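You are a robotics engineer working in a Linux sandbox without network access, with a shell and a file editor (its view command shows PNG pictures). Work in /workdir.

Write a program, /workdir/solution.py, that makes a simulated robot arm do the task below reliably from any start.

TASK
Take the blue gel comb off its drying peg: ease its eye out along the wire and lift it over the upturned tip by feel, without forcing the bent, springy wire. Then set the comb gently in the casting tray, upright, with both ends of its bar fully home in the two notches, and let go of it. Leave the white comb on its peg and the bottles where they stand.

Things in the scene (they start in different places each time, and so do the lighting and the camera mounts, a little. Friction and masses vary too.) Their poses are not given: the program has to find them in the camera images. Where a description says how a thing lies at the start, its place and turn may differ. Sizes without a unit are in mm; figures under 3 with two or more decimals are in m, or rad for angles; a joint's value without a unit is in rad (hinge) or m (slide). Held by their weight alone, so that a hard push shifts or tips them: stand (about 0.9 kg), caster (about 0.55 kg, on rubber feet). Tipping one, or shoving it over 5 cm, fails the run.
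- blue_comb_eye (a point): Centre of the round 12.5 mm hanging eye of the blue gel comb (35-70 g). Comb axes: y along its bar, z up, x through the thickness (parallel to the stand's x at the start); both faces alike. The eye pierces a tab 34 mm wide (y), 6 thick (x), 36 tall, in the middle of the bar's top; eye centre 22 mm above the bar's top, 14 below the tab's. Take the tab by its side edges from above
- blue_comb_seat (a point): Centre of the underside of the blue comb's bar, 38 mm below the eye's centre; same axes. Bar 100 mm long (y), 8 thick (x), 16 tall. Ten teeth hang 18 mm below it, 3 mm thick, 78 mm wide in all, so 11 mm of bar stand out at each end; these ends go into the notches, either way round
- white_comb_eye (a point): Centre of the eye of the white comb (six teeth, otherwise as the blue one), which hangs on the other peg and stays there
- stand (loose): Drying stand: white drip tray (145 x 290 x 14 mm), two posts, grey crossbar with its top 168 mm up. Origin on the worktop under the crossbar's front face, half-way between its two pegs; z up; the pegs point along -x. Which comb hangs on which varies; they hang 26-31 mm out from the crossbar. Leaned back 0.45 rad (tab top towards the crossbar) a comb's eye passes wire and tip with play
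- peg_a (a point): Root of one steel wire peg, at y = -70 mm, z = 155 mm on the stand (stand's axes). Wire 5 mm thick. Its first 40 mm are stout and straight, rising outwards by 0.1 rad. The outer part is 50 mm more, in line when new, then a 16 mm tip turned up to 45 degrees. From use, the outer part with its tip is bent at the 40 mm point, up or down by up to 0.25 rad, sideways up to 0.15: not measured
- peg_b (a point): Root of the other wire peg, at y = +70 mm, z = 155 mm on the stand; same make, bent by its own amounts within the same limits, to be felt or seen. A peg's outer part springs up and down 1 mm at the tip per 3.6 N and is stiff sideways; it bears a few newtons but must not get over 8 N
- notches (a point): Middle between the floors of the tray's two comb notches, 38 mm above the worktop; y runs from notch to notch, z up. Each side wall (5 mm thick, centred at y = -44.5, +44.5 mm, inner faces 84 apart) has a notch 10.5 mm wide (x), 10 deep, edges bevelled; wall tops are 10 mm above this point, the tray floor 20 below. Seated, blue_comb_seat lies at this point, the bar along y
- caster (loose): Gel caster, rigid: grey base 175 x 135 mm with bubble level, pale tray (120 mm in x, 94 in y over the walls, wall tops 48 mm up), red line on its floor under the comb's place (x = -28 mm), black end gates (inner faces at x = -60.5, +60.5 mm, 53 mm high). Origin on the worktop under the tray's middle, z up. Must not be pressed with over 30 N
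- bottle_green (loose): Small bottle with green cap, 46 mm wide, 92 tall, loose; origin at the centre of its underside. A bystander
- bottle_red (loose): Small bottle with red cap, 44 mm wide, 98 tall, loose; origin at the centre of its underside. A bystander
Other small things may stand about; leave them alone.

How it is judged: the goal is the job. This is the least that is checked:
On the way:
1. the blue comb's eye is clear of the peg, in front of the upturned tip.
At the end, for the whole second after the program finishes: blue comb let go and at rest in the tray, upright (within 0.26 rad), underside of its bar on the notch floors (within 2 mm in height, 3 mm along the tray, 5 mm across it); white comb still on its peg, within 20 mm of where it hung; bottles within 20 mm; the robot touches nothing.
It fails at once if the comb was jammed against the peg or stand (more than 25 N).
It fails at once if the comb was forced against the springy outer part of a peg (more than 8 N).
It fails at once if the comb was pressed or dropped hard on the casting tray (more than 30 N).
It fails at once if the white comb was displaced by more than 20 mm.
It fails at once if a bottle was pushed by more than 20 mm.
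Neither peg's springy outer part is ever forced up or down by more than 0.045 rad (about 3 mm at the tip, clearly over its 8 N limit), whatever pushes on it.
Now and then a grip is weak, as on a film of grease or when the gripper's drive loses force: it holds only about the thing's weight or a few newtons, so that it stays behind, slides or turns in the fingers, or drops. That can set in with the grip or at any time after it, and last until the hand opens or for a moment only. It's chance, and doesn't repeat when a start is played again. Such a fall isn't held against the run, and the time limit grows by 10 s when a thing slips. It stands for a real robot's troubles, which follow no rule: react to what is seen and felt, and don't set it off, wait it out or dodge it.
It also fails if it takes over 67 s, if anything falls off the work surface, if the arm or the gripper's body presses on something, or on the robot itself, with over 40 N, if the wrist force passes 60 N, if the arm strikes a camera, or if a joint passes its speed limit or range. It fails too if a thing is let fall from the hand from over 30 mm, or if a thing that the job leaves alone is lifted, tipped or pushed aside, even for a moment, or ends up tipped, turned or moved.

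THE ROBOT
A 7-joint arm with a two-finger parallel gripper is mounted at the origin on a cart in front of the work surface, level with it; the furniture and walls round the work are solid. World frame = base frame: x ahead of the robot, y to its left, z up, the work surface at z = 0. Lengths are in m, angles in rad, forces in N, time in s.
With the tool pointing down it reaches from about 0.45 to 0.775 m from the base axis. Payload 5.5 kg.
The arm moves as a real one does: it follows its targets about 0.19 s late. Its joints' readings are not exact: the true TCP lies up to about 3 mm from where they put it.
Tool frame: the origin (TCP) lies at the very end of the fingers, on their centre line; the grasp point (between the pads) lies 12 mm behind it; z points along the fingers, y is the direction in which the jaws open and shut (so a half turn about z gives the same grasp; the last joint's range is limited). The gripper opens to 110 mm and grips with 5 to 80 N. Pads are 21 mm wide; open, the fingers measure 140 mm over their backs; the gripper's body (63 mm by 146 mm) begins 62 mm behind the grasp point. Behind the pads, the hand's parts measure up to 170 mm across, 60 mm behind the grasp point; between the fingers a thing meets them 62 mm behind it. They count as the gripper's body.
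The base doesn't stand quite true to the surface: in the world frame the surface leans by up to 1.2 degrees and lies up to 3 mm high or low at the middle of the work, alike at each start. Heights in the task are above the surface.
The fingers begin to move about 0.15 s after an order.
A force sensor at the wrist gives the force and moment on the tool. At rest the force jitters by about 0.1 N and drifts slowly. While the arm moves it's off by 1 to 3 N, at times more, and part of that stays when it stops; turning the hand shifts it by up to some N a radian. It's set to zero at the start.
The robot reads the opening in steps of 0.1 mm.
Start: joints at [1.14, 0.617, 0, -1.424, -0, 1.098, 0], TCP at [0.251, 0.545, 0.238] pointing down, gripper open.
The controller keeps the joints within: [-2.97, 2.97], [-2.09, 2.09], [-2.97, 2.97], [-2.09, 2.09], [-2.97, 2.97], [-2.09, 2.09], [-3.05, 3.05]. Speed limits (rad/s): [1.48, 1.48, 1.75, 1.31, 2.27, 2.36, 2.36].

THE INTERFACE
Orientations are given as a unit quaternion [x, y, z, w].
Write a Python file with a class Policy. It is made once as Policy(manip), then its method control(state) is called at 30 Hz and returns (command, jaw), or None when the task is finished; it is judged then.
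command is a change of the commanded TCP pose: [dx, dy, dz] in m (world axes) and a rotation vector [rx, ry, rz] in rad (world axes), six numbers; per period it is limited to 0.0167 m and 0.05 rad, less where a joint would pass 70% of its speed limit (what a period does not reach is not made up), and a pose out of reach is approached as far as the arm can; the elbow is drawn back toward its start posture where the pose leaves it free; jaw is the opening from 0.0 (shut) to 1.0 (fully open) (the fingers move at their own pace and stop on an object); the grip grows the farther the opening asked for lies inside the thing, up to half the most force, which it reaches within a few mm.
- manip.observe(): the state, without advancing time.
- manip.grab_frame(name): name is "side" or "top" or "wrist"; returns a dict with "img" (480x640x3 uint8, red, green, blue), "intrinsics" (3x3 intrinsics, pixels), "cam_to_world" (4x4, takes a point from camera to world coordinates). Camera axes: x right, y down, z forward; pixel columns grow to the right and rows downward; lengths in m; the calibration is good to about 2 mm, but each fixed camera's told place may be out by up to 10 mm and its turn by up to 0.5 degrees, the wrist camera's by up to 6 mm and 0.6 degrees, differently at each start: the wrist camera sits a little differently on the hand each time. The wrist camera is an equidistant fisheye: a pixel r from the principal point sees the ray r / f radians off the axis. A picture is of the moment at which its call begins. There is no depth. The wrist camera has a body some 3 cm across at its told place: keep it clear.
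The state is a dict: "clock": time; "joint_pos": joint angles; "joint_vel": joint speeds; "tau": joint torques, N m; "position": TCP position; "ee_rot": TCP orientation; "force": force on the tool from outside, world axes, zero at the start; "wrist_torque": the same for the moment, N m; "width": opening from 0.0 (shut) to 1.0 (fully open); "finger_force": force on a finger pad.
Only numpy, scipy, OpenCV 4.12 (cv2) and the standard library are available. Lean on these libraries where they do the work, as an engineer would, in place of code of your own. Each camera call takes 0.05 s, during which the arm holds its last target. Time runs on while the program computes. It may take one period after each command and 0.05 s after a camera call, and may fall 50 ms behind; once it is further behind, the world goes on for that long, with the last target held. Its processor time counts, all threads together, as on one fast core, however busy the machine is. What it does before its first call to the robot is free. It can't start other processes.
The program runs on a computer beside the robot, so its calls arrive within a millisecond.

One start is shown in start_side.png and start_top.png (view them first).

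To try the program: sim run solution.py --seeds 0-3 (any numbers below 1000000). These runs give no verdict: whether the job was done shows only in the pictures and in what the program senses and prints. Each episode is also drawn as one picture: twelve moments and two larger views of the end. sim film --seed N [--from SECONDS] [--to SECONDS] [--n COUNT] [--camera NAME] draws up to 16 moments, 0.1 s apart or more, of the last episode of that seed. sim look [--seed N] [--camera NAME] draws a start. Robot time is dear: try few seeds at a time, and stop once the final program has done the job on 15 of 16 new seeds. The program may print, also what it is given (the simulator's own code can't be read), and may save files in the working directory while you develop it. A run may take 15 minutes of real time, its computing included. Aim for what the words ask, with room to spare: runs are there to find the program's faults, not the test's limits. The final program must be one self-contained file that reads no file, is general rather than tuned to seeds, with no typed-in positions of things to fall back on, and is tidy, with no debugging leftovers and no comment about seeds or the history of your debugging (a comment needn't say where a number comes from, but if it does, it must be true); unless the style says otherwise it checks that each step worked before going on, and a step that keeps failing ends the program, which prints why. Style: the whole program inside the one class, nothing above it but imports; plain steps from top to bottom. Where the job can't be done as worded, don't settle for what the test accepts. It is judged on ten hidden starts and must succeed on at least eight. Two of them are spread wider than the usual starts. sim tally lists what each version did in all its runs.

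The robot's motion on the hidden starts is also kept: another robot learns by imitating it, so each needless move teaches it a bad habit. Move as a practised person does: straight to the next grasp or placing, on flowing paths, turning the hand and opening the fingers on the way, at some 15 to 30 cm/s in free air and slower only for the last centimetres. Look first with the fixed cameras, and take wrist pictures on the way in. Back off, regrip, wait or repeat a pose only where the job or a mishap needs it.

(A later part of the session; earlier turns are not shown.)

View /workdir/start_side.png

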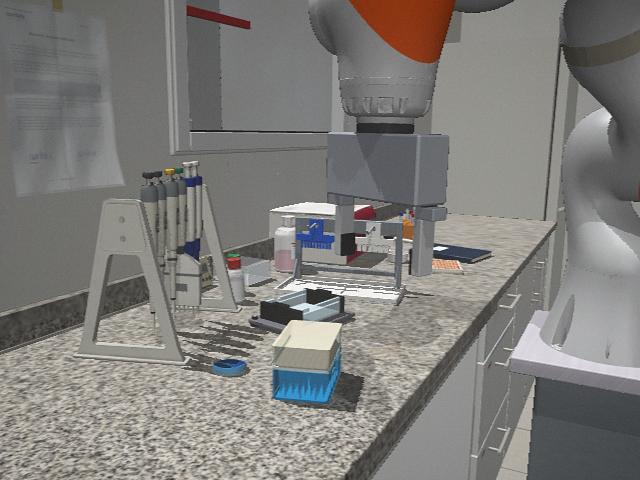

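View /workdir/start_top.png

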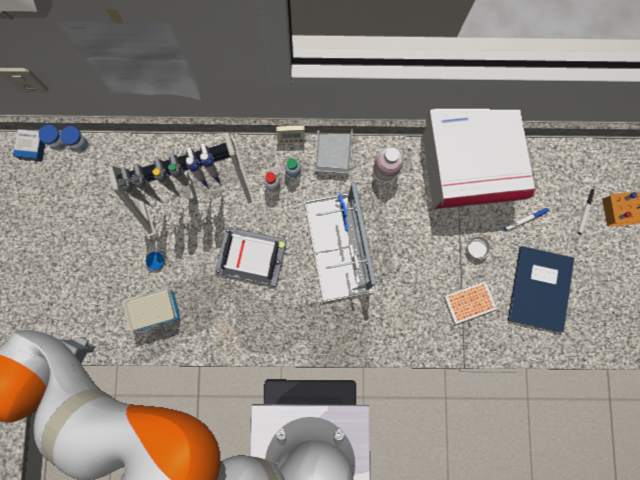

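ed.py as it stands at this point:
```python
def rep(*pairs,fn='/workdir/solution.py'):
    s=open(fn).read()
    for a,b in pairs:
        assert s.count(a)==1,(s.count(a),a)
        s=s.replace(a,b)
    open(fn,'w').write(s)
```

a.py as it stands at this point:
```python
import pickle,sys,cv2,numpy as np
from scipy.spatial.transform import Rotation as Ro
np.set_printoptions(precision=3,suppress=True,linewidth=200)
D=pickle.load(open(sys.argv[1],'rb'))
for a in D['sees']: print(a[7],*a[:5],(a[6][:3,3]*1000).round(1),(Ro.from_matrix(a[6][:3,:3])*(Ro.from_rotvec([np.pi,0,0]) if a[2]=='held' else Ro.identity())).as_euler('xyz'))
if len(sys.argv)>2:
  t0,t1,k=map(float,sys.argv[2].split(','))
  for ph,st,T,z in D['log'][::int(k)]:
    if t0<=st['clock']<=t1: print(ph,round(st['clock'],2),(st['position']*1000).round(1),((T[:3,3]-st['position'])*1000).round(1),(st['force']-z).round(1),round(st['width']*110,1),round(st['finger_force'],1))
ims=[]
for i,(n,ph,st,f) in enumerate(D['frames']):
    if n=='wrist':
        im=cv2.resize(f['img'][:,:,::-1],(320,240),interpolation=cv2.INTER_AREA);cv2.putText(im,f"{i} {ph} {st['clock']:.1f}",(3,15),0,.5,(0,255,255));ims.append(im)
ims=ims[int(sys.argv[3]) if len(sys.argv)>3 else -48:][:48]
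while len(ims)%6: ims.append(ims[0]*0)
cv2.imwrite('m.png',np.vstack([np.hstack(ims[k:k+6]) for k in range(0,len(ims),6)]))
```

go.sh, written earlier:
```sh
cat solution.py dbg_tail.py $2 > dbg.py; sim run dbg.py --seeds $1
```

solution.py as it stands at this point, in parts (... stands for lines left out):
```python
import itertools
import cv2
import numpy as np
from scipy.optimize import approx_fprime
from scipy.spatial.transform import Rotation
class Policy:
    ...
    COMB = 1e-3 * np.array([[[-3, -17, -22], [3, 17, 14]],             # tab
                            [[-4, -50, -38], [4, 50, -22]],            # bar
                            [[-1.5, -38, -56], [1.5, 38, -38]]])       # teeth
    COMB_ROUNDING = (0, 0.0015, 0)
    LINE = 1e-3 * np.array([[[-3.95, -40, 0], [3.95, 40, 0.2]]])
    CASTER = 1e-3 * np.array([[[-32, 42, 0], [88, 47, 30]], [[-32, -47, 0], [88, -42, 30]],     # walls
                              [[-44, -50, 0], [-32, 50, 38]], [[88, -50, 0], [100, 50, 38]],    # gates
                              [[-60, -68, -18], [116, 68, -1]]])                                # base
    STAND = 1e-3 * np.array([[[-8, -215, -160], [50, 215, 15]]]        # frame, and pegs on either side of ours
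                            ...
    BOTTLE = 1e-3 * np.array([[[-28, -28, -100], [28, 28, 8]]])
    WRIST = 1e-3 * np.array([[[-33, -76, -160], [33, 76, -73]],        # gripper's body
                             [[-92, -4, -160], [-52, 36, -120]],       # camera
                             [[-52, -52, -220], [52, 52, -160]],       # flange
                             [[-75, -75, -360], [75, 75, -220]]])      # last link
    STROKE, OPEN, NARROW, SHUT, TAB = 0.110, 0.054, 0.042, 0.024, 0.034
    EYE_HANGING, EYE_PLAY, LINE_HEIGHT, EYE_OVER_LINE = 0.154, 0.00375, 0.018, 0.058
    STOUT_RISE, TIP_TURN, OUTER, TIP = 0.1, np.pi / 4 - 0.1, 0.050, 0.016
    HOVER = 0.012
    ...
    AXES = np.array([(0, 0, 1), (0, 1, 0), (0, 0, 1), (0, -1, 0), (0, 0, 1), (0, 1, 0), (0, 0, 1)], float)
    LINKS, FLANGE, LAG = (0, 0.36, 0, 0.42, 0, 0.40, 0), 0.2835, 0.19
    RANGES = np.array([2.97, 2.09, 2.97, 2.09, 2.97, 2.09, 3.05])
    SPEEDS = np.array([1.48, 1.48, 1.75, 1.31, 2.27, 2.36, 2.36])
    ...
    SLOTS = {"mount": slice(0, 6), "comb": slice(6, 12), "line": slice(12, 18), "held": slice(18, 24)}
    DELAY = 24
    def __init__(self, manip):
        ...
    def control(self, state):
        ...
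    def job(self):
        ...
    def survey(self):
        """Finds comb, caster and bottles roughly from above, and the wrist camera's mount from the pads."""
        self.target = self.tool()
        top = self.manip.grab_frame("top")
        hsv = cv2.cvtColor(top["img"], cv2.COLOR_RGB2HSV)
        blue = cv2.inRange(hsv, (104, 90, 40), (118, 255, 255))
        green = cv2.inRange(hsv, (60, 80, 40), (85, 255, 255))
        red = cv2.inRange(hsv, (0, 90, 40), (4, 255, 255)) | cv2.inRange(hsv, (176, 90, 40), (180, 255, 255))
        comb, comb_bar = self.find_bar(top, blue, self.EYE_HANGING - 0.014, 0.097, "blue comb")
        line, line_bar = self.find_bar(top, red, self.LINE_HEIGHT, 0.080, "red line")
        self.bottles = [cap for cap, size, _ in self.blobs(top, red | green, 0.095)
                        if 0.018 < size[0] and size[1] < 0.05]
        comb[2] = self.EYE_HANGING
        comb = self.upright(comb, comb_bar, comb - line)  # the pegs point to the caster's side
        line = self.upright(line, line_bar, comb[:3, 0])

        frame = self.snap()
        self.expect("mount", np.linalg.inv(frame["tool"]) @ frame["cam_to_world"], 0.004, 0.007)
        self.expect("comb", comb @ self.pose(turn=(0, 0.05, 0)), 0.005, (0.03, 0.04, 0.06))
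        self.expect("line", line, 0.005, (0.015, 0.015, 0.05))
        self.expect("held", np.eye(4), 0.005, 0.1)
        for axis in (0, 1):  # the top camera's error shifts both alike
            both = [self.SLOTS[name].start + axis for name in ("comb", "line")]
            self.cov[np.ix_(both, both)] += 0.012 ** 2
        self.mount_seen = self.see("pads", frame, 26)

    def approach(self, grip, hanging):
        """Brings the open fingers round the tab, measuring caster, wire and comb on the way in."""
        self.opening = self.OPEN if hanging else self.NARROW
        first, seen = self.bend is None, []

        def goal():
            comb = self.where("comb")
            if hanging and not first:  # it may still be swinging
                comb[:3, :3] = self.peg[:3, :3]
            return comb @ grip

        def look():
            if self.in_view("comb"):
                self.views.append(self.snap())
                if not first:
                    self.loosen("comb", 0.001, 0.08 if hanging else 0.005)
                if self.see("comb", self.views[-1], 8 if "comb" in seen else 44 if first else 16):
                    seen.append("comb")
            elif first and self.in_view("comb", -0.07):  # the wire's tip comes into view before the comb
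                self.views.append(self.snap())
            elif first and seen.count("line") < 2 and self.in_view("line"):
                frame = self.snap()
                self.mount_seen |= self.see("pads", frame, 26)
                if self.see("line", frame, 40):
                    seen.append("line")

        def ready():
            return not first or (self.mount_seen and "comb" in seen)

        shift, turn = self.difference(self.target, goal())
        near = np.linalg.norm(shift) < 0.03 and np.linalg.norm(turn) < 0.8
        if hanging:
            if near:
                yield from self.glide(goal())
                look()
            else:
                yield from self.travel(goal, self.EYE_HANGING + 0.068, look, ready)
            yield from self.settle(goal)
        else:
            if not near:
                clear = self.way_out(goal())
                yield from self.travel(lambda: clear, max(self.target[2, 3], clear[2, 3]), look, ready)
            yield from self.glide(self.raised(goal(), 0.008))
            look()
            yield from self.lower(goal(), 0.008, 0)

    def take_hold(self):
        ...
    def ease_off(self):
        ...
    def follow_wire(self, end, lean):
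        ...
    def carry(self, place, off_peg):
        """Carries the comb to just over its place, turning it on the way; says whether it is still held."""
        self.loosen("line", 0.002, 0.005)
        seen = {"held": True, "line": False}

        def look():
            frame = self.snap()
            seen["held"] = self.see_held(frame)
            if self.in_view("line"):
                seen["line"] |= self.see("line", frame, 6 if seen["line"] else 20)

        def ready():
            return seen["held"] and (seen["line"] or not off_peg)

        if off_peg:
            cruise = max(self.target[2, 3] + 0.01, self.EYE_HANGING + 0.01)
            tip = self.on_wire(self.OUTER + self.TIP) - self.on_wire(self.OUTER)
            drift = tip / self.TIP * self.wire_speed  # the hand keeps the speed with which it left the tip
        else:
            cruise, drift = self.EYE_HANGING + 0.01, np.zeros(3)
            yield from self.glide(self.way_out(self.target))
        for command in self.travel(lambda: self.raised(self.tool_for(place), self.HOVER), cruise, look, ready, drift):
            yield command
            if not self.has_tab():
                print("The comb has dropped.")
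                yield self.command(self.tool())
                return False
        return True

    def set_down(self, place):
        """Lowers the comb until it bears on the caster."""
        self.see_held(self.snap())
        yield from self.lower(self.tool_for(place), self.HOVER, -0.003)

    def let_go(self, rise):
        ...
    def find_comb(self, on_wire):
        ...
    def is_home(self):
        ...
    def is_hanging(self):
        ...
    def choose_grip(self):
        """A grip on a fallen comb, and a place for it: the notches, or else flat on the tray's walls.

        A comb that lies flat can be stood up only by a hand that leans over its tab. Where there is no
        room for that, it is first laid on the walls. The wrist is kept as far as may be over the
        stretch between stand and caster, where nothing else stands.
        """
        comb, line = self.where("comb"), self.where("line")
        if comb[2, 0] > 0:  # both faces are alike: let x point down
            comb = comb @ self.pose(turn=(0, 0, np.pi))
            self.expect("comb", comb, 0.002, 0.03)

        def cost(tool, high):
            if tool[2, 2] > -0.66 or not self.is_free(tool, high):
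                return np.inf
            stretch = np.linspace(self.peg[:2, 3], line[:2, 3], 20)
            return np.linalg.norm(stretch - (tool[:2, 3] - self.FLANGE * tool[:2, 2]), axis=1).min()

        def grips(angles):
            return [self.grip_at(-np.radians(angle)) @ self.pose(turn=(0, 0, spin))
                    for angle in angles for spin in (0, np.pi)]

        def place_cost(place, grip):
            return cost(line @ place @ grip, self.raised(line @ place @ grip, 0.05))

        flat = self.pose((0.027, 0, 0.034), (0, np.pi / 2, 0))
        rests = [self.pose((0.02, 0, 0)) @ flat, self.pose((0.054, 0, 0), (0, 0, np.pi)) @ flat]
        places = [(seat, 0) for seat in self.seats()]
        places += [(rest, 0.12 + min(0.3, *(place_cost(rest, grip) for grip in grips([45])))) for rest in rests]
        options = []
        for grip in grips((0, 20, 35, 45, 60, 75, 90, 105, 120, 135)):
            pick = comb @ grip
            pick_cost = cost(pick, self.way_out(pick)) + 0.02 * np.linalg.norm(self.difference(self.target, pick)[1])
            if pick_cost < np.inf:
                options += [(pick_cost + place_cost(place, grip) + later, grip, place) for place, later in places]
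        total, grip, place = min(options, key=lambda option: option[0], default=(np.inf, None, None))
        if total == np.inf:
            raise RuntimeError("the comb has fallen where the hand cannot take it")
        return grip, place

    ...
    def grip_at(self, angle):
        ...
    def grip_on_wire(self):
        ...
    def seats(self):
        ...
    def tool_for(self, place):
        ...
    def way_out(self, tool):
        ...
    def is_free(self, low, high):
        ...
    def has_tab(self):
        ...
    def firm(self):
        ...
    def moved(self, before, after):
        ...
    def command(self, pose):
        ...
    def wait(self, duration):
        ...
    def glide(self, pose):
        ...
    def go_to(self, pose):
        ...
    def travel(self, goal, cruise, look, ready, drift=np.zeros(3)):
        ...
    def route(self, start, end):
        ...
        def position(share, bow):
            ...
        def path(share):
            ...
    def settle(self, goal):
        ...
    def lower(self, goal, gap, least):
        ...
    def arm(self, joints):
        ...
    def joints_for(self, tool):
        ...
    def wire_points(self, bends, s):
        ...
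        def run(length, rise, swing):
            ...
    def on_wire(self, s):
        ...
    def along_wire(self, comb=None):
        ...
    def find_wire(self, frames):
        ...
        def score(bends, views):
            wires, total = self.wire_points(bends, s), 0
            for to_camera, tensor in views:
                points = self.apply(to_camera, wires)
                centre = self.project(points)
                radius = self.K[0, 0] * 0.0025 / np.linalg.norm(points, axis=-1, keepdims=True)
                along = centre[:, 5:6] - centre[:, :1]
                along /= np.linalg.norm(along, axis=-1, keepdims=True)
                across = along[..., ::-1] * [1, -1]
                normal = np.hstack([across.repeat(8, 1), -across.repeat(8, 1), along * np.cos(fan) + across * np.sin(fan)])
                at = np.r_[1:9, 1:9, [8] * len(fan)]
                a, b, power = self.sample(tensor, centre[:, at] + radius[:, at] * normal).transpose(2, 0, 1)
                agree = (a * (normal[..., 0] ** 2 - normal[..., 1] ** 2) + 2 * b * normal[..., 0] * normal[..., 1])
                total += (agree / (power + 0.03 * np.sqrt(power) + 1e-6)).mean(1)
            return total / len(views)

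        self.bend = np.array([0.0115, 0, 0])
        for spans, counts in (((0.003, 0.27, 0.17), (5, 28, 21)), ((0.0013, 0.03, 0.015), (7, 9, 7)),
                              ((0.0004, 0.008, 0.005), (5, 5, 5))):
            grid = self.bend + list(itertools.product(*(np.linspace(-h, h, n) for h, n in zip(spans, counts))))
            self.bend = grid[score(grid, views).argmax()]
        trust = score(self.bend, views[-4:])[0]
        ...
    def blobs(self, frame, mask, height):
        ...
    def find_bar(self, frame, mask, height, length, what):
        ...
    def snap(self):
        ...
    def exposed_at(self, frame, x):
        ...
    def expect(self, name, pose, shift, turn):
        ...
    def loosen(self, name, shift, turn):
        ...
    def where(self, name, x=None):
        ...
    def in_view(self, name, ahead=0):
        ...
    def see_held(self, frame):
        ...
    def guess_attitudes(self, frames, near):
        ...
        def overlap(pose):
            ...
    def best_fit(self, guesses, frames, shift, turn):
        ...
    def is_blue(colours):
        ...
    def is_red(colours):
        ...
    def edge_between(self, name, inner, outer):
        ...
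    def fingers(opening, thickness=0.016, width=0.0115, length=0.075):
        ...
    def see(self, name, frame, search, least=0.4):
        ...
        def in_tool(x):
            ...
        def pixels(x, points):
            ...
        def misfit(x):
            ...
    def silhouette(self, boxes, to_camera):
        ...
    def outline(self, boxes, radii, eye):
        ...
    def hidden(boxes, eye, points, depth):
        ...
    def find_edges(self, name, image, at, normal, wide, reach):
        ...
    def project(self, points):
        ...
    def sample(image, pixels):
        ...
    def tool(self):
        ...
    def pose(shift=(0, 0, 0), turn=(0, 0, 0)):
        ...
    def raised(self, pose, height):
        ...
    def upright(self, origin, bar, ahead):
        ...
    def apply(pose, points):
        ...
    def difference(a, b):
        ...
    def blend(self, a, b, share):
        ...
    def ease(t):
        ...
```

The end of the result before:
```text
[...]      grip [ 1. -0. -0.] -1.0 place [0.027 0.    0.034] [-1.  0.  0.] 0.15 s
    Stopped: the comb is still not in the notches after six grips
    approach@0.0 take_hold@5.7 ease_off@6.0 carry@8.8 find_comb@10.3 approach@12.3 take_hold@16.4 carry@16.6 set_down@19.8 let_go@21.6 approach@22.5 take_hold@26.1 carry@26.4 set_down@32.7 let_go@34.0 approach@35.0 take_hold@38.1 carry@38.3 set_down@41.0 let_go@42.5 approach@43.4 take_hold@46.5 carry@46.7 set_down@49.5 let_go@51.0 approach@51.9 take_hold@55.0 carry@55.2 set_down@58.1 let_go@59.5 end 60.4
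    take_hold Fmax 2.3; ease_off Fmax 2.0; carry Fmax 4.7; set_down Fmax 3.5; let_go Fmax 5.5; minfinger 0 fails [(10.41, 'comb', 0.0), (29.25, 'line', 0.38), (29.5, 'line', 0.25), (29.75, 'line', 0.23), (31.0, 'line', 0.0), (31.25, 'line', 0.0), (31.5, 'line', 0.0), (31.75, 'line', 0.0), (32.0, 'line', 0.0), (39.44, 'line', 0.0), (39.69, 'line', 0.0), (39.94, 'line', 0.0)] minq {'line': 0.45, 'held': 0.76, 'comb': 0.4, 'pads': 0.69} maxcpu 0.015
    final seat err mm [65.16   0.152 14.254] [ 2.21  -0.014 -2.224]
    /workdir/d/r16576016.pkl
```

```bash
cd /workdir; python3 - <<'E'
from ed import rep
rep(('''        places = [(seat, 0) for seat in self.seats()]
        places += [(rest, 0.12 + min(0.3, *(place_cost(rest, grip) for grip in grips([45])))) for rest in rests]
''','''        places = [(seat, 0, 0) for seat in self.seats()]  # each with the cost of the grip to follow, and of the detour
        places += [(rest, min(0.3, *(place_cost(rest, grip) for grip in grips([45]))), 0.1)
                   for rest in rests if np.linalg.norm((line @ rest - comb)[:3, 3]) > 0.005]
'''),
('''            pick_cost = cost(pick, self.way_out(pick)) + 0.02 * np.linalg.norm(self.difference(self.target, pick)[1])
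            if pick_cost < np.inf:
                options += [(pick_cost + place_cost(place, grip) + later, grip, place) for place, later in places]
''','''            pick_cost, turn = cost(pick, self.way_out(pick)), np.linalg.norm(self.difference(self.target, pick)[1])
            for place, later, detour in places if pick_cost < np.inf else []:
                costs = (pick_cost, place_cost(place, grip), later)
                options.append((max(costs) + 0.1 * sum(costs) + 0.01 * turn + detour, grip, place))
'''))
E
sed "s/np.random.default_rng().uniform(0.1,2.3)/1.2/" inj_drop.py > inj_t.py; bash go.sh 17 inj_t.py | grep -vE "drawn|1 run" | cut -c1-420; rm d/r15* ; bash go.sh 18-25 | grep -vE "drawn" | cut -c1-420
```

```text
seed 17: ran (27.77 s, 0.72 s of it while the program computed)
  peaks (forces smoothed over 0.04 s; joint_speed as a share of its limit): {'wrist_N': 5.18, 'joint_speed': 0.5}
  printed:
    wire [ 0.013 -0.129  0.022] 0.035 8 views 0.092 s
    drop after 1.2
    The comb has dropped.
    fallen at [0.464 0.056 0.01 ] z-axis [0.186 0.952 0.241] in line frame [ 0.129  0.07  -0.006] peg [-0.307  0.056 -0.142]
     grip [ 0.707 -0.    -0.707] 1.0 place [0.    0.    0.058] [0. 0. 1.] 0.16 s
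    approach@0.0 take_hold@5.7 ease_off@6.0 carry@8.8 find_comb@10.3 approach@12.4 take_hold@17.4 carry@17.6 set_down@24.1 let_go@25.5 end 26.4
    take_hold Fmax 1.1; ease_off Fmax 2.3; carry Fmax 3.8; set_down Fmax 3.9; let_go Fmax 7.2; minfinger 0 fails [(10.5, 'comb', 0.0)] minq {'comb': 0.41, 'held': 0.62, 'pads': 0.69, 'line': 1.0} maxcpu 0.012
    final seat err mm [0.049 0.43  0.183] [ 0.007  0.009 -0.005]
    /workdir/d/r16672599.pkl
seed 18: ran (14.37 s, 0.06 s of it while the program computed)
  peaks (forces smoothed over 0.04 s; joint_speed as a share of its limit): {'wrist_N': 4.25, 'joint_speed': 0.49}
  printed:
    wire [ 0.011  0.236 -0.041] 0.035 8 views 0.091 s
    approach@0.0 take_hold@4.8 ease_off@5.1 carry@7.8 set_down@10.6 let_go@12.1 end 13.0
    take_hold Fmax 0.6; ease_off Fmax 1.9; carry Fmax 4.8; set_down Fmax 3.3; let_go Fmax 5.5; minfinger 40 fails [] minq {'line': 1.0, 'comb': 0.83, 'pads': 0.99, 'held': 0.85} maxcpu 0.013
    final seat err mm [ 0.391  0.288 -0.058] [ 0.002 -0.016 -0.003]
    /workdir/d/r16719903.pkl
seed 19: ran (12.62 s, 0.06 s of it while the program computed)
  peaks (forces smoothed over 0.04 s; joint_speed as a share of its limit): {'wrist_N': 4.33, 'joint_speed': 0.49}
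  printed:
    wire [ 0.01  -0.064 -0.088] 0.035 7 views 0.09 s
    approach@0.0 take_hold@4.5 ease_off@4.8 carry@7.6 set_down@9.8 let_go@10.3 end 11.3
    take_hold Fmax 0.5; ease_off Fmax 1.9; carry Fmax 3.5; set_down Fmax 2.7; let_go Fmax 5.9; minfinger 40 fails [] minq {'pads': 0.99, 'comb': 0.75, 'held': 0.84, 'line': 0.61} maxcpu 0.012
    final seat err mm [-0.427 -0.309  1.011] [ 0.001 -0.049  0.003]
    /workdir/d/r16715649.pkl
seed 20: ran (16.2 s, 0.05 s of it while the program computed)
  peaks (forces smoothed over 0.04 s; joint_speed as a share of its limit): {'wrist_N': 9.33, 'joint_speed': 0.48}
  printed:
    wire [ 0.01  -0.216 -0.144] 0.035 7 views 0.08 s
    The grip gave way on the wire.
    approach@0.0 take_hold@5.0 ease_off@5.3 let_go@5.5 approach@5.8 take_hold@6.2 ease_off@6.5 carry@9.2 set_down@12.2 let_go@13.9 end 14.8
    take_hold Fmax 0.8; ease_off Fmax 1.8; carry Fmax 5.0; set_down Fmax 7.0; let_go Fmax 11.2; minfinger 22 fails [] minq {'held': 0.83, 'comb': 0.82, 'line': 1.0, 'pads': 0.96} maxcpu 0.015
    final seat err mm [-0.126  0.023 -0.576] [ 0.002  0.013 -0.001]
    /workdir/d/r16707805.pkl
seed 21: ran (15.57 s, 0.06 s of it while the program computed)
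  peaks (forces smoothed over 0.04 s; joint_speed as a share of its limit): {'wrist_N': 5.14, 'joint_speed': 0.51}
  printed:
    wire [0.015 0.28  0.114] 0.035 8 views 0.096 s
    approach@0.0 take_hold@5.5 ease_off@5.8 carry@8.6 set_down@11.8 let_go@13.3 end 14.2
    take_hold Fmax 1.2; ease_off Fmax 2.2; carry Fmax 4.1; set_down Fmax 3.3; let_go Fmax 6.3; minfinger 40 fails [] minq {'held': 0.8, 'comb': 0.85, 'line': 0.97, 'pads': 0.96} maxcpu 0.012
    final seat err mm [ 0.219  0.047 -0.336] [ 0.003  0.006 -0.   ]
    /workdir/d/r16706373.pkl
seed 22: ran (14.58 s)
  peaks (forces smoothed over 0.04 s; joint_speed as a share of its limit): {'wrist_N': 5.27, 'joint_speed': 0.5}
  printed:
    wire [ 0.009 -0.016 -0.107] 0.035 7 views 0.077 s
    approach@0.0 take_hold@5.2 ease_off@5.5 carry@8.2 set_down@10.8 let_go@12.3 end 13.2
    take_hold Fmax 0.6; ease_off Fmax 1.6; carry Fmax 4.6; set_down Fmax 3.4; let_go Fmax 7.0; minfinger 40 fails [] minq {'held': 0.85, 'pads': 0.99, 'line': 0.98, 'comb': 0.8} maxcpu 0.011
    final seat err mm [ 0.155  0.13  -0.3  ] [ 0.004 -0.008 -0.003]
    /workdir/d/r16737205.pkl
seed 23: ran (15.37 s, 0.05 s of it while the program computed)
  peaks (forces smoothed over 0.04 s; joint_speed as a share of its limit): {'wrist_N': 6.26, 'joint_speed': 0.5}
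  printed:
    wire [0.013 0.102 0.087] 0.035 7 views 0.087 s
    approach@0.0 take_hold@5.5 ease_off@5.7 carry@8.6 set_down@11.6 let_go@13.1 end 14.0
    take_hold Fmax 0.5; ease_off Fmax 1.5; carry Fmax 4.6; set_down Fmax 4.6; let_go Fmax 7.7; minfinger 40 fails [] minq {'pads': 1.0, 'comb': 0.8, 'line': 1.0, 'held': 0.86} maxcpu 0.012
    final seat err mm [0.288 0.118 0.101] [-0.001 -0.012 -0.002]
    /workdir/d/r16737797.pkl
seed 24: ran (15.87 s, 0.08 s of it while the program computed)
  peaks (forces smoothed over 0.04 s; joint_speed as a share of its limit): {'wrist_N': 5.82, 'joint_speed': 0.51}
  printed:
    wire [0.014 0.048 0.124] 0.035 8 views 0.108 s
    approach@0.0 take_hold@5.5 ease_off@5.8 carry@8.6 set_down@12.1 let_go@13.6 end 14.5
    take_hold Fmax 0.7; ease_off Fmax 1.7; carry Fmax 4.4; set_down Fmax 3.8; let_go Fmax 7.1; minfinger 40 fails [] minq {'line': 1.0, 'comb': 0.83, 'pads': 0.94, 'held': 0.78} maxcpu 0.012
    final seat err mm [ 0.405  0.111 -0.364] [-0.    -0.023 -0.003]
    /workdir/d/r16746900.pkl
seed 25: ran (14.87 s, 0.05 s of it while the program computed)
  peaks (forces smoothed over 0.04 s; joint_speed as a share of its limit): {'wrist_N': 4.32, 'joint_speed': 0.45}
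  printed:
    wire [ 0.011 -0.147 -0.085] 0.035 8 views 0.082 s
    approach@0.0 take_hold@5.2 ease_off@5.5 carry@8.3 set_down@11.0 let_go@12.6 end 13.5
    take_hold Fmax 0.6; ease_off Fmax 2.1; carry Fmax 5.0; set_down Fmax 3.8; let_go Fmax 5.4; minfinger 40 fails [] minq {'line': 1.0, 'pads': 0.99, 'comb': 0.83, 'held': 0.84} maxcpu 0.012
    final seat err mm [ 0.255  0.109 -0.324] [ 0.001 -0.018 -0.002]
    /workdir/d/r16748500.pkl
8 run
```

```bash
cd /workdir; python3 a.py d/r16715649.pkl 9.4,10.8,1 | tail -52; python3 a.py d/r16707805.pkl 13.3,14.2,2 | tail -22
cat > wt2.py <<'E'
import pickle,sys,cv2,numpy as np,glob,importlib
from solution import Policy
np.set_printoptions(precision=3,suppress=True,linewidth=200)
rows=[]
for fn in sys.argv[1:]:
  D=pickle.load(open(fn,'rb'));F=D['frames'];w=D['w']
  p=Policy(None);p.x=w['x'];p.anchor=w['anchor'];p.K=w['K'];V=w['views']
  def fit(v): p.find_wire(v);return p.bend*1
  tr=fit(V);print(fn,'tau',p.x[24:]*1000,'all',tr,'drop1',fit(V[1:]),'drop2',fit(V[2:]),'first3+last',fit(V[:3]+V[-1:]))
  row=[]
  for f in V[:6]+V[-1:]:
    C=np.linalg.inv(p.exposed_at(f,p.x)@p.where('mount'))@p.peg;P=p.apply(C,p.wire_points(tr,np.array([0,.025,.05,.066]))[0]);uv=p.project(P);c=(uv[3]+[0,20]).round()
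    im=cv2.resize(cv2.getRectSubPix(f['img'],(47,65),c)[:,:,::-1],None,fx=5,fy=5,interpolation=cv2.INTER_CUBIC)
    for u,q in zip(uv,P): cv2.circle(im,tuple(np.int32((u-c+[23.5,32.5])*5)),int(5*434.7*.0025/np.linalg.norm(q)),(0,0,255))
    row.append(im)
  rows.append(np.hstack(row))
cv2.imwrite('m.png',np.vstack(rows))
E
python3 wt2.py d/r16706373.pkl d/r16719903.pkl d/r16707805.pkl d/r16748500.pkl
```

View /workdir/m.png

```text
22 8.29 carry line True 1.0 [495.1 215.9  15.2] [-0.009  0.    -1.867]
23 8.54 carry held True 0.91 [ -0.2  -0.2 -17.4] [-0.001 -0.007  0.001]
23 8.54 carry line True 1.0 [495.1 215.6  15.6] [-0.009 -0.    -1.868]
24 8.79 carry held True 0.89 [ -0.3  -0.1 -17.5] [-0.001 -0.002  0.001]
24 8.79 carry line True 0.77 [495.  215.5  15.8] [-0.008 -0.    -1.868]
25 9.04 carry held True 0.88 [ -0.3  -0.2 -17.5] [-0.004 -0.003  0.002]
25 9.04 carry line True 0.88 [495.  215.3  16. ] [-0.006  0.005 -1.869]
26 9.29 carry held True 0.88 [ -0.3  -0.3 -17.5] [-0.004 -0.002  0.002]
26 9.29 carry line True 0.92 [495.1 215.1  15.6] [-0.003  0.025 -1.871]
27 9.54 carry held True 0.88 [ -0.4  -0.3 -17.5] [-0.004 -0.     0.002]
27 9.54 carry line True 0.93 [495.1 214.8  15.2] [-0.     0.045 -1.872]
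28 9.82 carry held True 0.88 [ -0.4  -0.3 -17.5] [-0.005  0.001  0.003]
29 11.28 let_go comb True 0.89 [494.6 214.6  74.3] [ 0.001 -0.004 -1.87 ]
carry 9.41 [494.9 214.6 102.6] [ -0.2  -0.6 -19.7] [ 0.7  0.2 -1.2] 33.4 40.0
carry 9.44 [494.9 214.7 100. ] [ -0.2  -0.7 -19.4] [0.7 0.6 0.3] 33.4 40.0
carry 9.47 [494.9 214.7  97.1] [ -0.2  -0.7 -18.7] [ 0.9  0.5 -0.2] 33.4 40.0
carry 9.51 [494.8 214.6  94.1] [ -0.2  -0.7 -17.6] [ 0.7  0.7 -0.2] 33.4 40.0
carry 9.54 [494.8 214.5  91.1] [ -0.2  -0.8 -16.5] [ 0.4 -0.7 -1. ] 33.4 40.0
carry 9.62 [494.6 214.1  84.4] [ -0.2  -0.9 -13.6] [ 0.5 -0.6 -1.8] 33.4 40.0
carry 9.66 [494.6 214.   82.4] [ -0.2  -0.9 -12.7] [ 0.5  0.1 -1.1] 33.4 40.0
carry 9.69 [494.5 213.9  80.4] [ -0.1  -0.9 -11.6] [ 0.4  0.7 -0.1] 33.4 40.0
carry 9.72 [494.5 213.8  78.4] [ -0.2  -0.9 -10.2] [0.4 0.1 0.5] 33.4 40.0
carry 9.76 [494.4 213.6  76.5] [-0.1 -0.7 -8.6] [ 0.  -0.7 -0.3] 33.4 40.0
carry 9.79 [494.3 213.4  74.7] [-0.  -0.5 -6.9] [-0.2 -0.9  0.2] 33.4 40.0
set_down 9.82 [494.2 213.2  73.1] [-0.  -0.4 -5.5] [-0.1 -0.1 -0.1] 33.4 40.0
set_down 9.91 [494.2 212.8  70.4] [ 0.  -0.  -3.7] [ 0.5 -0.3 -0.8] 33.4 40.0
set_down 9.94 [494.1 212.7  69.7] [ 0.1  0.1 -3.4] [ 0.1  0.  -0.7] 33.4 40.0
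set_down 9.97 [494.1 212.6  69.1] [ 0.1  0.2 -3.2] [-0.2  0.1 -0.3] 33.4 40.0
set_down 10.01 [494.1 212.5  68.6] [ 0.2  0.3 -3.1] [-0.1  0.3 -0.4] 33.4 40.0
set_down 10.04 [494.  212.4  68. ] [ 0.2  0.3 -3. ] [-0.1  0.1 -0.2] 33.4 40.0
set_down 10.07 [494.  212.4  67.5] [ 0.2  0.4 -2.9] [0.3 0.1 0. ] 33.4 40.0
set_down 10.11 [494.  212.3  67.1] [ 0.2  0.4 -2.8] [-0.2  0.1  0.7] 33.4 40.0
set_down 10.14 [494.  212.3  66.6] [ 0.2  0.5 -2.7] [-0.5 -0.2  0.3] 33.4 40.0
set_down 10.18 [494.  212.3  66.2] [ 0.2  0.5 -2.6] [-0.3  0.   0.4] 33.4 40.0
set_down 10.21 [494.  212.3  65.7] [ 0.2  0.5 -2.6] [-0.4 -0.1  0.3] 33.4 40.0
set_down 10.24 [494.  212.3  65.3] [ 0.2  0.5 -2.5] [-0.6  0.1  0.4] 33.4 40.0
set_down 10.28 [494.  212.3  64.9] [ 0.2  0.5 -2.5] [-0.3  0.3  1.4] 33.4 40.0
set_down 10.31 [494.  212.3  64.6] [0.  0.  0.4] [-0.   1.1  2.5] 33.4 40.0
let_go 10.34 [494.1 212.4  64.2] [-0.1 -0.1  0.7] [0.4 2.  5.5] 33.4 40.0
let_go 10.38 [494.1 212.5  64. ] [-0.1 -0.1  1. ] [0.7 2.8 3.3] 33.4 40.0
let_go 10.41 [494.1 212.4  64. ] [-0.1 -0.1  1. ] [1.2 3.3 1.1] 33.4 40.0
let_go 10.44 [494.  212.4  64.1] [-0.  -0.   0.9] [1.  2.5 1. ] 33.4 40.0
let_go 10.47 [494.  212.3  64.3] [0.  0.1 0.7] [0.6 2.4 0.3] 33.4 40.0
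let_go 10.51 [494.  212.2  64.4] [0.1 0.2 0.5] [-0.3  0.2  0.6] 35.0 0.0
let_go 10.54 [493.9 212.   64.5] [0.1 0.3 0.4] [-0.   0.2  0.7] 38.6 0.0
let_go 10.57 [493.9 212.   64.6] [0.2 0.4 0.7] [-0.1  0.   0.7] 40.3 0.0
let_go 10.61 [493.8 211.9  64.7] [0.2 0.4 1.7] [-0.1  0.1  0.6] 41.1 0.0
let_go 10.64 [493.8 211.9  64.8] [0.2 0.4 3.3] [0.  0.4 0.6] 41.6 0.0
let_go 10.68 [493.8 211.9  64.9] [0.2 0.5 5.4] [-0.1  0.3  0.4] 41.9 0.0
let_go 10.71 [493.8 211.9  65.2] [0.2 0.5 7.8] [-0.2  0.4  0. ] 41.9 0.0
let_go 10.74 [493.8 211.8  65.7] [ 0.3  0.5 10.3] [ 0.1  0.4 -0.4] 42.0 0.0
let_go 10.78 [493.7 211.8  66.6] [ 0.3  0.5 12.9] [ 0.1  0.4 -0.5] 42.0 0.0
32 11.48 carry held True 0.89 [  0.2  -0.1 -17.2] [ 0.002 -0.057 -0.002]
32 11.48 carry line True 1.0 [386.3 251.   17.4] [ 0.001 -0.005 -1.6  ]
33 11.73 carry held True 0.89 [  0.2  -0.1 -17.2] [ 0.    -0.057 -0.001]
33 11.73 carry line True 1.0 [386.2 251.   17.5] [ 0.    -0.008 -1.6  ]
34 11.98 carry held True 0.89 [  0.2  -0.1 -17.2] [-0.001 -0.057 -0.001]
34 11.98 carry line True 1.0 [386.2 251.   17.6] [-0.    -0.005 -1.6  ]
35 12.17 carry held True 0.91 [  0.2  -0.2 -17.2] [-0.002 -0.056  0.   ]
36 14.85 let_go comb True 0.88 [386.1 250.9  75. ] [ 0.002  0.009 -1.601]
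set_down 13.32 [385.9 250.4  60.6] [ 0.1 -0.1 -1.4] [-0.2  0.5  0.3] 33.4 40.0
set_down 13.38 [385.9 250.4  60.2] [ 0.1 -0.1 -1.2] [-0.3  0.5  0.1] 33.4 40.0
set_down 13.45 [385.9 250.4  59.8] [ 0.1 -0.1 -1.1] [-0.2  0.1  0.4] 33.4 40.0
set_down 13.52 [385.9 250.4  59.4] [ 0.1 -0.  -0.9] [-0.1  0.4  0.2] 33.4 40.0
set_down 13.58 [385.9 250.4  59.1] [ 0.1 -0.1 -0.8] [-0.1  0.3  0.2] 33.4 40.0
set_down 13.65 [385.9 250.4  58.8] [ 0.1 -0.  -0.7] [-0.2  0.4  0.3] 33.4 40.0
set_down 13.72 [385.9 250.4  58.5] [ 0.1 -0.1 -0.7] [-0.1  0.3  0.3] 33.4 40.0
set_down 13.78 [385.9 250.4  58.3] [ 0.1 -0.1 -0.7] [0.  0.2 0.3] 33.4 40.0
set_down 13.85 [385.9 250.4  58.1] [ 0.1 -0.1 -0.7] [-0.7  0.3  2.5] 33.4 40.0
let_go 13.92 [385.9 250.4  58. ] [-0.  -0.   0.5] [-2.  -0.1 10.1] 33.4 40.0
let_go 13.98 [385.9 250.5  58. ] [ 0.  -0.   0.4] [-1.7 -0.6  8. ] 33.4 40.0
let_go 14.05 [385.9 250.5  58.1] [ 0.  -0.   0.3] [0.2 0.1 1.5] 33.4 40.0
let_go 14.12 [385.8 250.5  58.2] [ 0.  -0.   0.2] [-0.   0.3  0.4] 38.6 0.0
let_go 14.18 [385.8 250.5  58.3] [ 0.1 -0.1  1.5] [-0.   0.2  0.3] 41.1 0.0
d/r16706373.pkl tau [1.321] all [0.015 0.28  0.114] drop1 [0.015 0.28  0.114] drop2 [0.015 0.28  0.114] first3+last [0.015 0.284 0.114]
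d/r16719903.pkl tau [6.876] all [ 0.011  0.236 -0.041] drop1 [ 0.01   0.213 -0.036] drop2 [ 0.01   0.206 -0.037] first3+last [ 0.012  0.257 -0.044]
d/r16707805.pkl tau [0.989] all [ 0.01  -0.216 -0.144] drop1 [ 0.01  -0.224 -0.144] drop2 [ 0.01  -0.247 -0.144] first3+last [ 0.011 -0.204 -0.146]
d/r16748500.pkl tau [0.01] all [ 0.011 -0.147 -0.085] drop1 [ 0.011 -0.147 -0.085] drop2 [ 0.011 -0.151 -0.085] first3+last [ 0.011 -0.146 -0.085]
```

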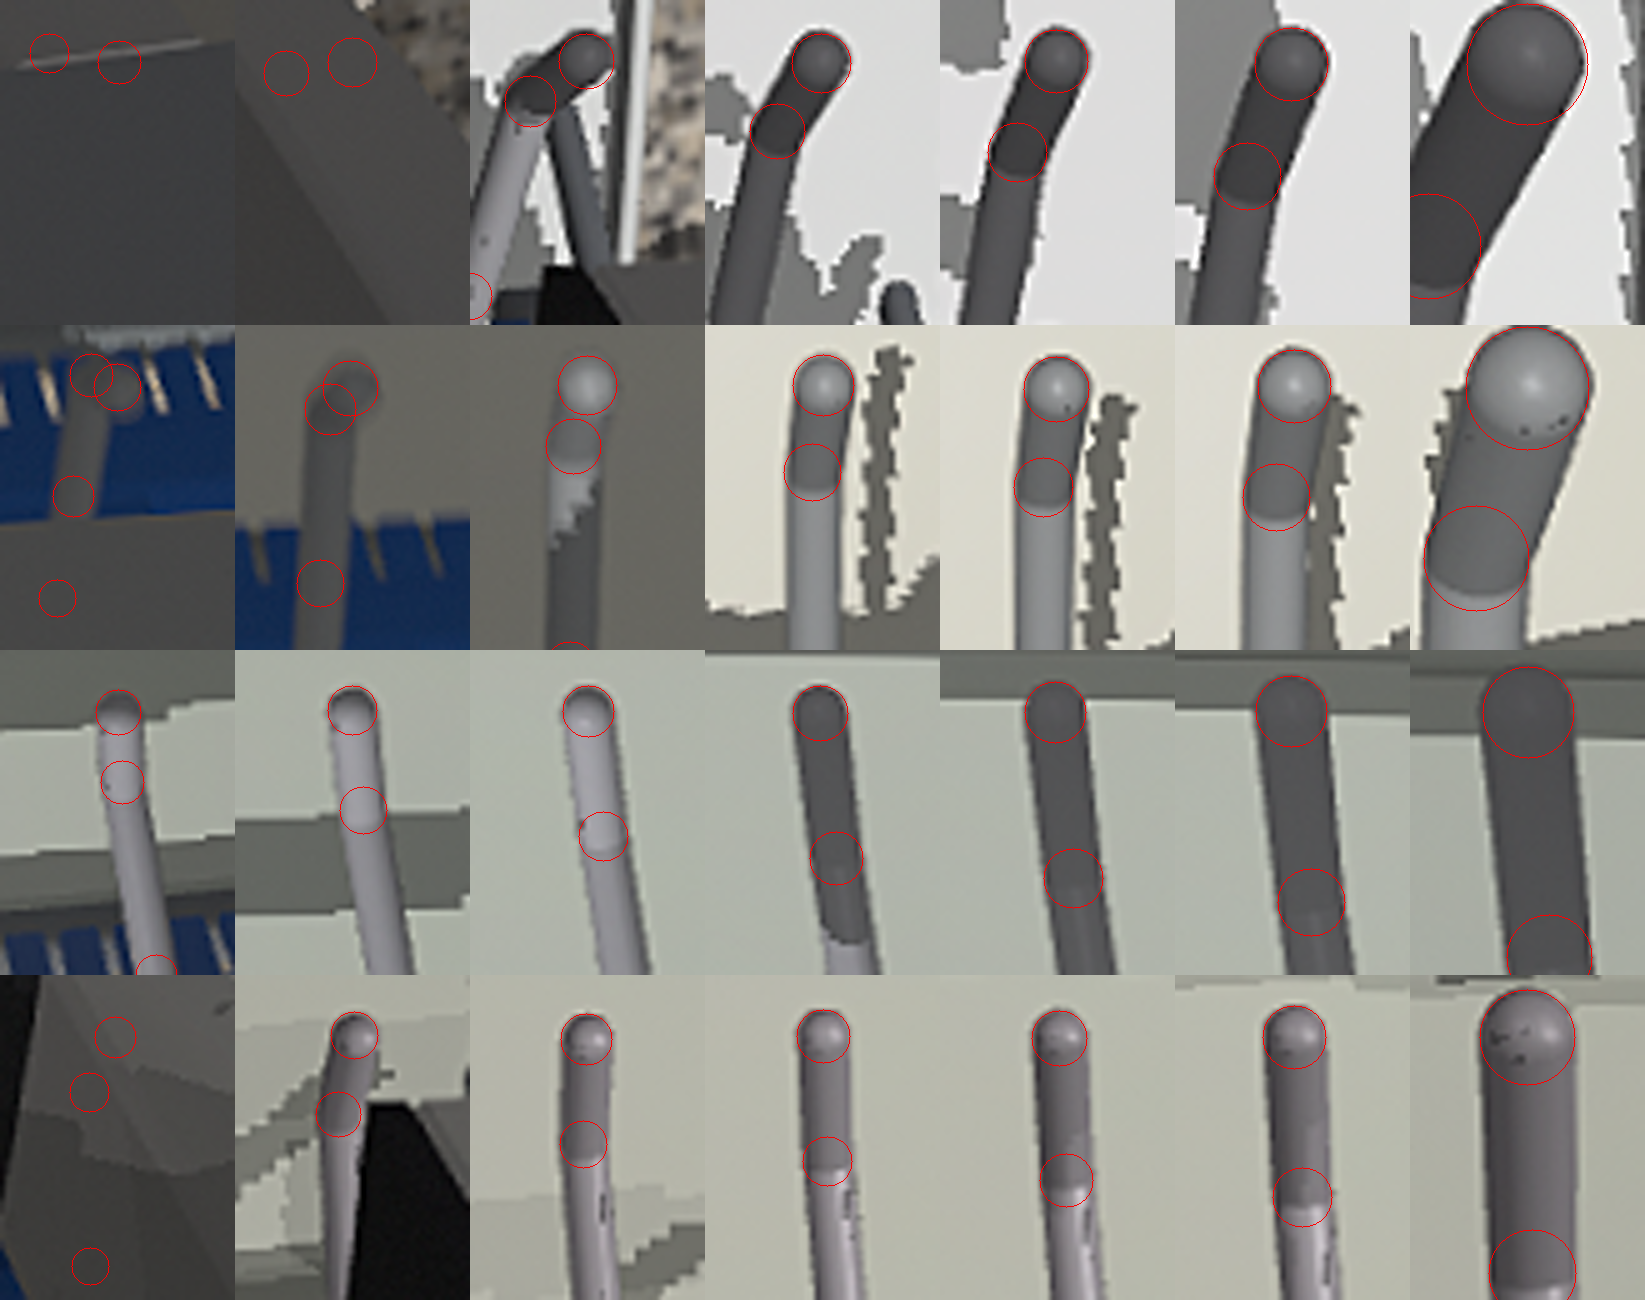

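```bash
cd /workdir; python3 - <<'E'
from ed import rep
rep(('self.expect("line", line, 0.005, (0.015, 0.015, 0.05))','self.expect("line", line, 0.005, (0.012, 0.001, 0.05))  # so narrow a line does not show its pitch'),
('self.loosen("line", 0.002, 0.005)','self.loosen("line", 0.002, (0.004, 0, 0.005))'),
('''        self.opening = self.OPEN if hanging else self.NARROW
        first, seen = self.bend is None, []
''','''        first, seen = self.bend is None, []
        if not first:
            self.opening = self.OPEN if hanging else self.NARROW
'''),
('''                if not first:
                    self.loosen("comb", 0.001, 0.08 if hanging else 0.005)
''','''                if first:
                    self.opening = self.OPEN  # wide open until now, so as not to hide the wire
                else:
                    self.loosen("comb", 0.001, 0.08 if hanging else 0.005)
'''),
('''        """Lowers the comb until it bears on the caster."""
        self.see_held(self.snap())
        yield from self.lower(self.tool_for(place), self.HOVER, -0.003)
''','''        """Lowers the comb until it bears on the caster, and slides it down any bevel that it meets."""
        self.see_held(self.snap())
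        goal, gap = self.tool_for(place), self.HOVER
        for _ in range(5):
            yield from self.lower(goal, gap, -0.003)
            gap = self.target[2, 3] - goal[2, 3]
            if gap < 0.003 or not self.has_tab():
                return
            push = (self.force - self.zero)[:2]
            goal[:2, 3] = self.target[:2, 3] + 0.0008 * push / max(np.linalg.norm(push), 0.5)
            yield from self.glide(self.raised(goal, gap + 0.001))
            gap += 0.001
'''),
('''            self.bend = grid[score(grid, views).argmax()]
''','''            grid = grid.clip((0.0086, -0.265, -0.165), (0.0144, 0.265, 0.165))
            self.bend = grid[score(grid, views).argmax()]
'''))
import pickle,cv2,numpy as np
F=pickle.load(open('d/r16715649.pkl','rb'))['frames']
cv2.imwrite('m.png',np.vstack([np.hstack([cv2.resize(F[i][3]['img'][y:y+120,240:470,::-1],None,fx=4,fy=4,interpolation=cv2.INTER_NEAREST) for i,y in r]) for r in (((21,40),(24,130)),((26,170),(27,190)))]))
E
cat > inj_off.py <<'E'

B2=Policy
class Policy(B2):
    def tool_for(s,place): return s.where('line')@s.pose((0.0025,0,0))@place@np.linalg.inv(s.where('held'))
E
bash go.sh 19 | cut -c1-420;  bash go.sh 21 inj_off.py| cut -c1-420
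```

View /workdir/m.png

```text
seed 19: ran (13.37 s)
  peaks (forces smoothed over 0.04 s; joint_speed as a share of its limit): {'wrist_N': 13.39, 'joint_speed': 0.49}
  printed:
    wire [ 0.01  -0.067 -0.088] 0.035 7 views 0.08 s
    approach@0.0 take_hold@4.5 ease_off@4.8 carry@7.5 set_down@9.8 let_go@11.1 end 12.0
    take_hold Fmax 0.5; ease_off Fmax 1.8; carry Fmax 3.4; set_down Fmax 9.4; let_go Fmax 16.4; minfinger 40 fails [] minq {'held': 0.86, 'line': 0.61, 'comb': 0.74, 'pads': 0.96} maxcpu 0.015
    final seat err mm [ 0.502 -0.027  0.863] [ 0.003 -0.004  0.002]
    /workdir/d/r16845772.pkl
seed 19 drawn, picture: /workdir/pics/film_49_19.png
1 run
seed 21: ran (16.38 s, 0.07 s of it while the program computed)
  peaks (forces smoothed over 0.04 s; joint_speed as a share of its limit): {'wrist_N': 5.89, 'joint_speed': 0.51}
  printed:
    wire [0.014 0.265 0.117] 0.035 8 views 0.1 s
    approach@0.0 take_hold@5.5 ease_off@5.7 carry@8.6 set_down@11.8 let_go@14.1 end 15.0
    take_hold Fmax 0.3; ease_off Fmax 2.4; carry Fmax 4.2; set_down Fmax 6.0; let_go Fmax 7.5; minfinger 40 fails [] minq {'pads': 0.94, 'line': 1.0, 'held': 0.84, 'comb': 0.88} maxcpu 0.012
    final seat err mm [ 1.686 -0.054 -0.5  ] [ 0.004  0.007 -0.   ]
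    /workdir/d/r16872820.pkl
seed 21 drawn, picture: /workdir/pics/film_50_21.png
1 run
```

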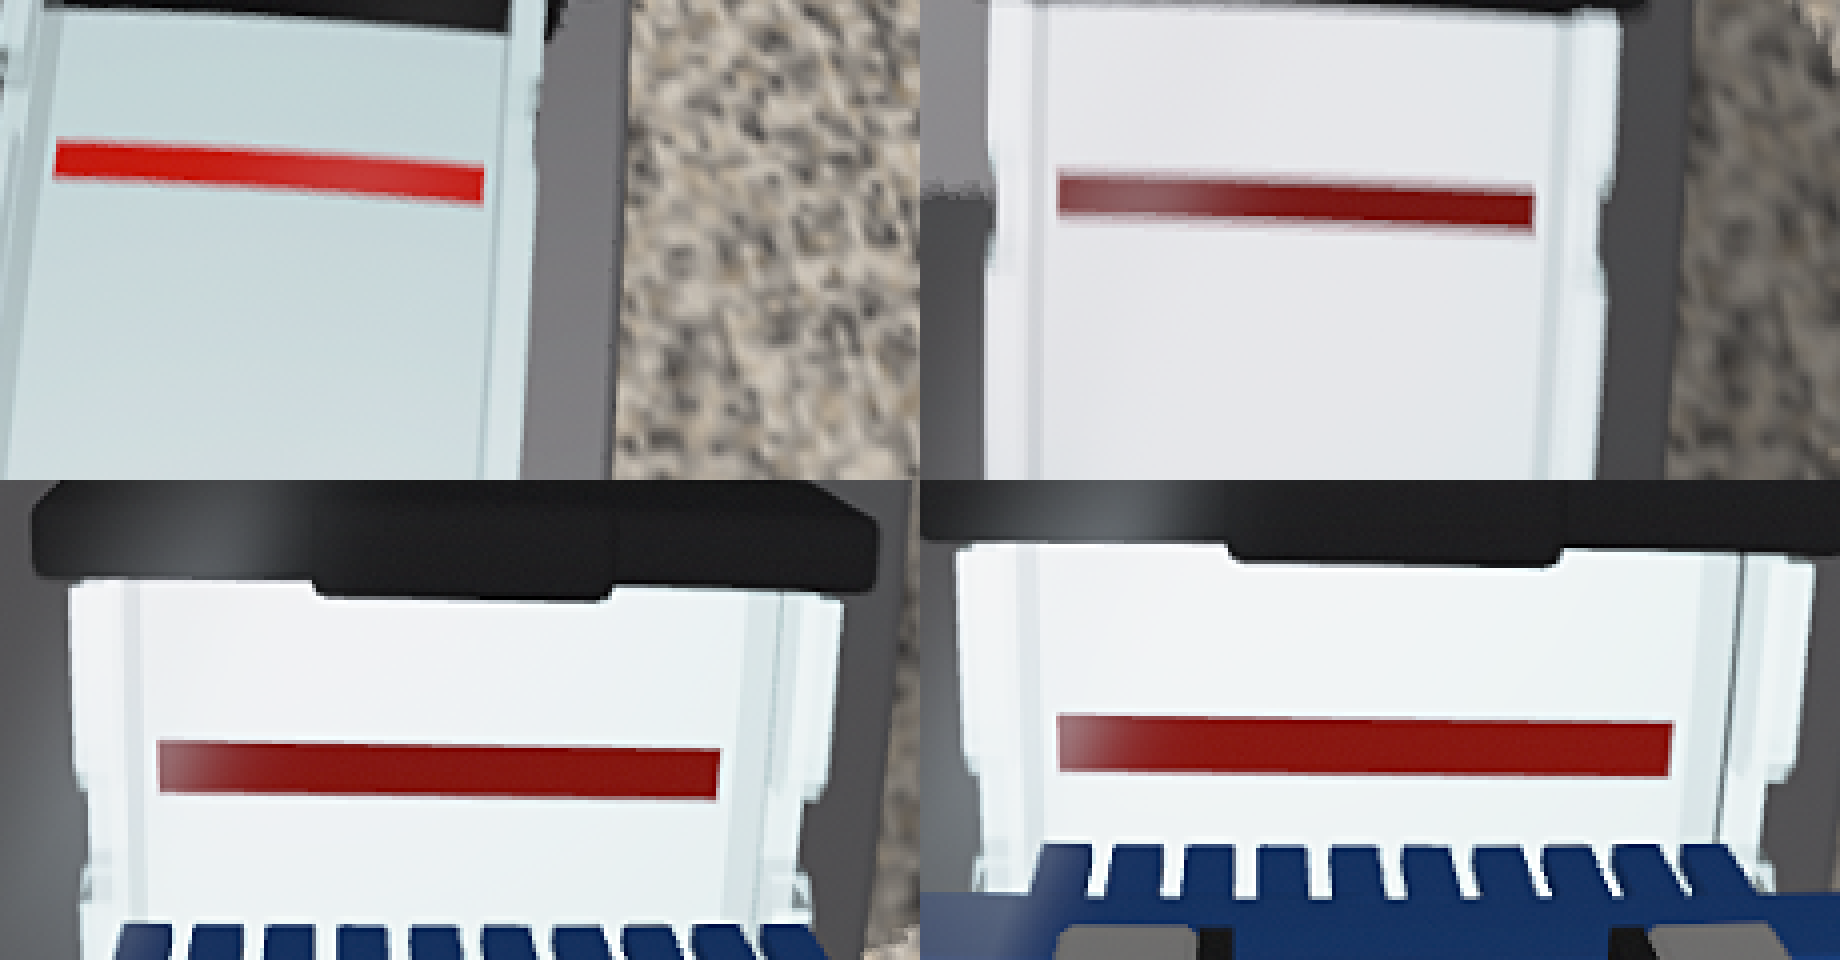

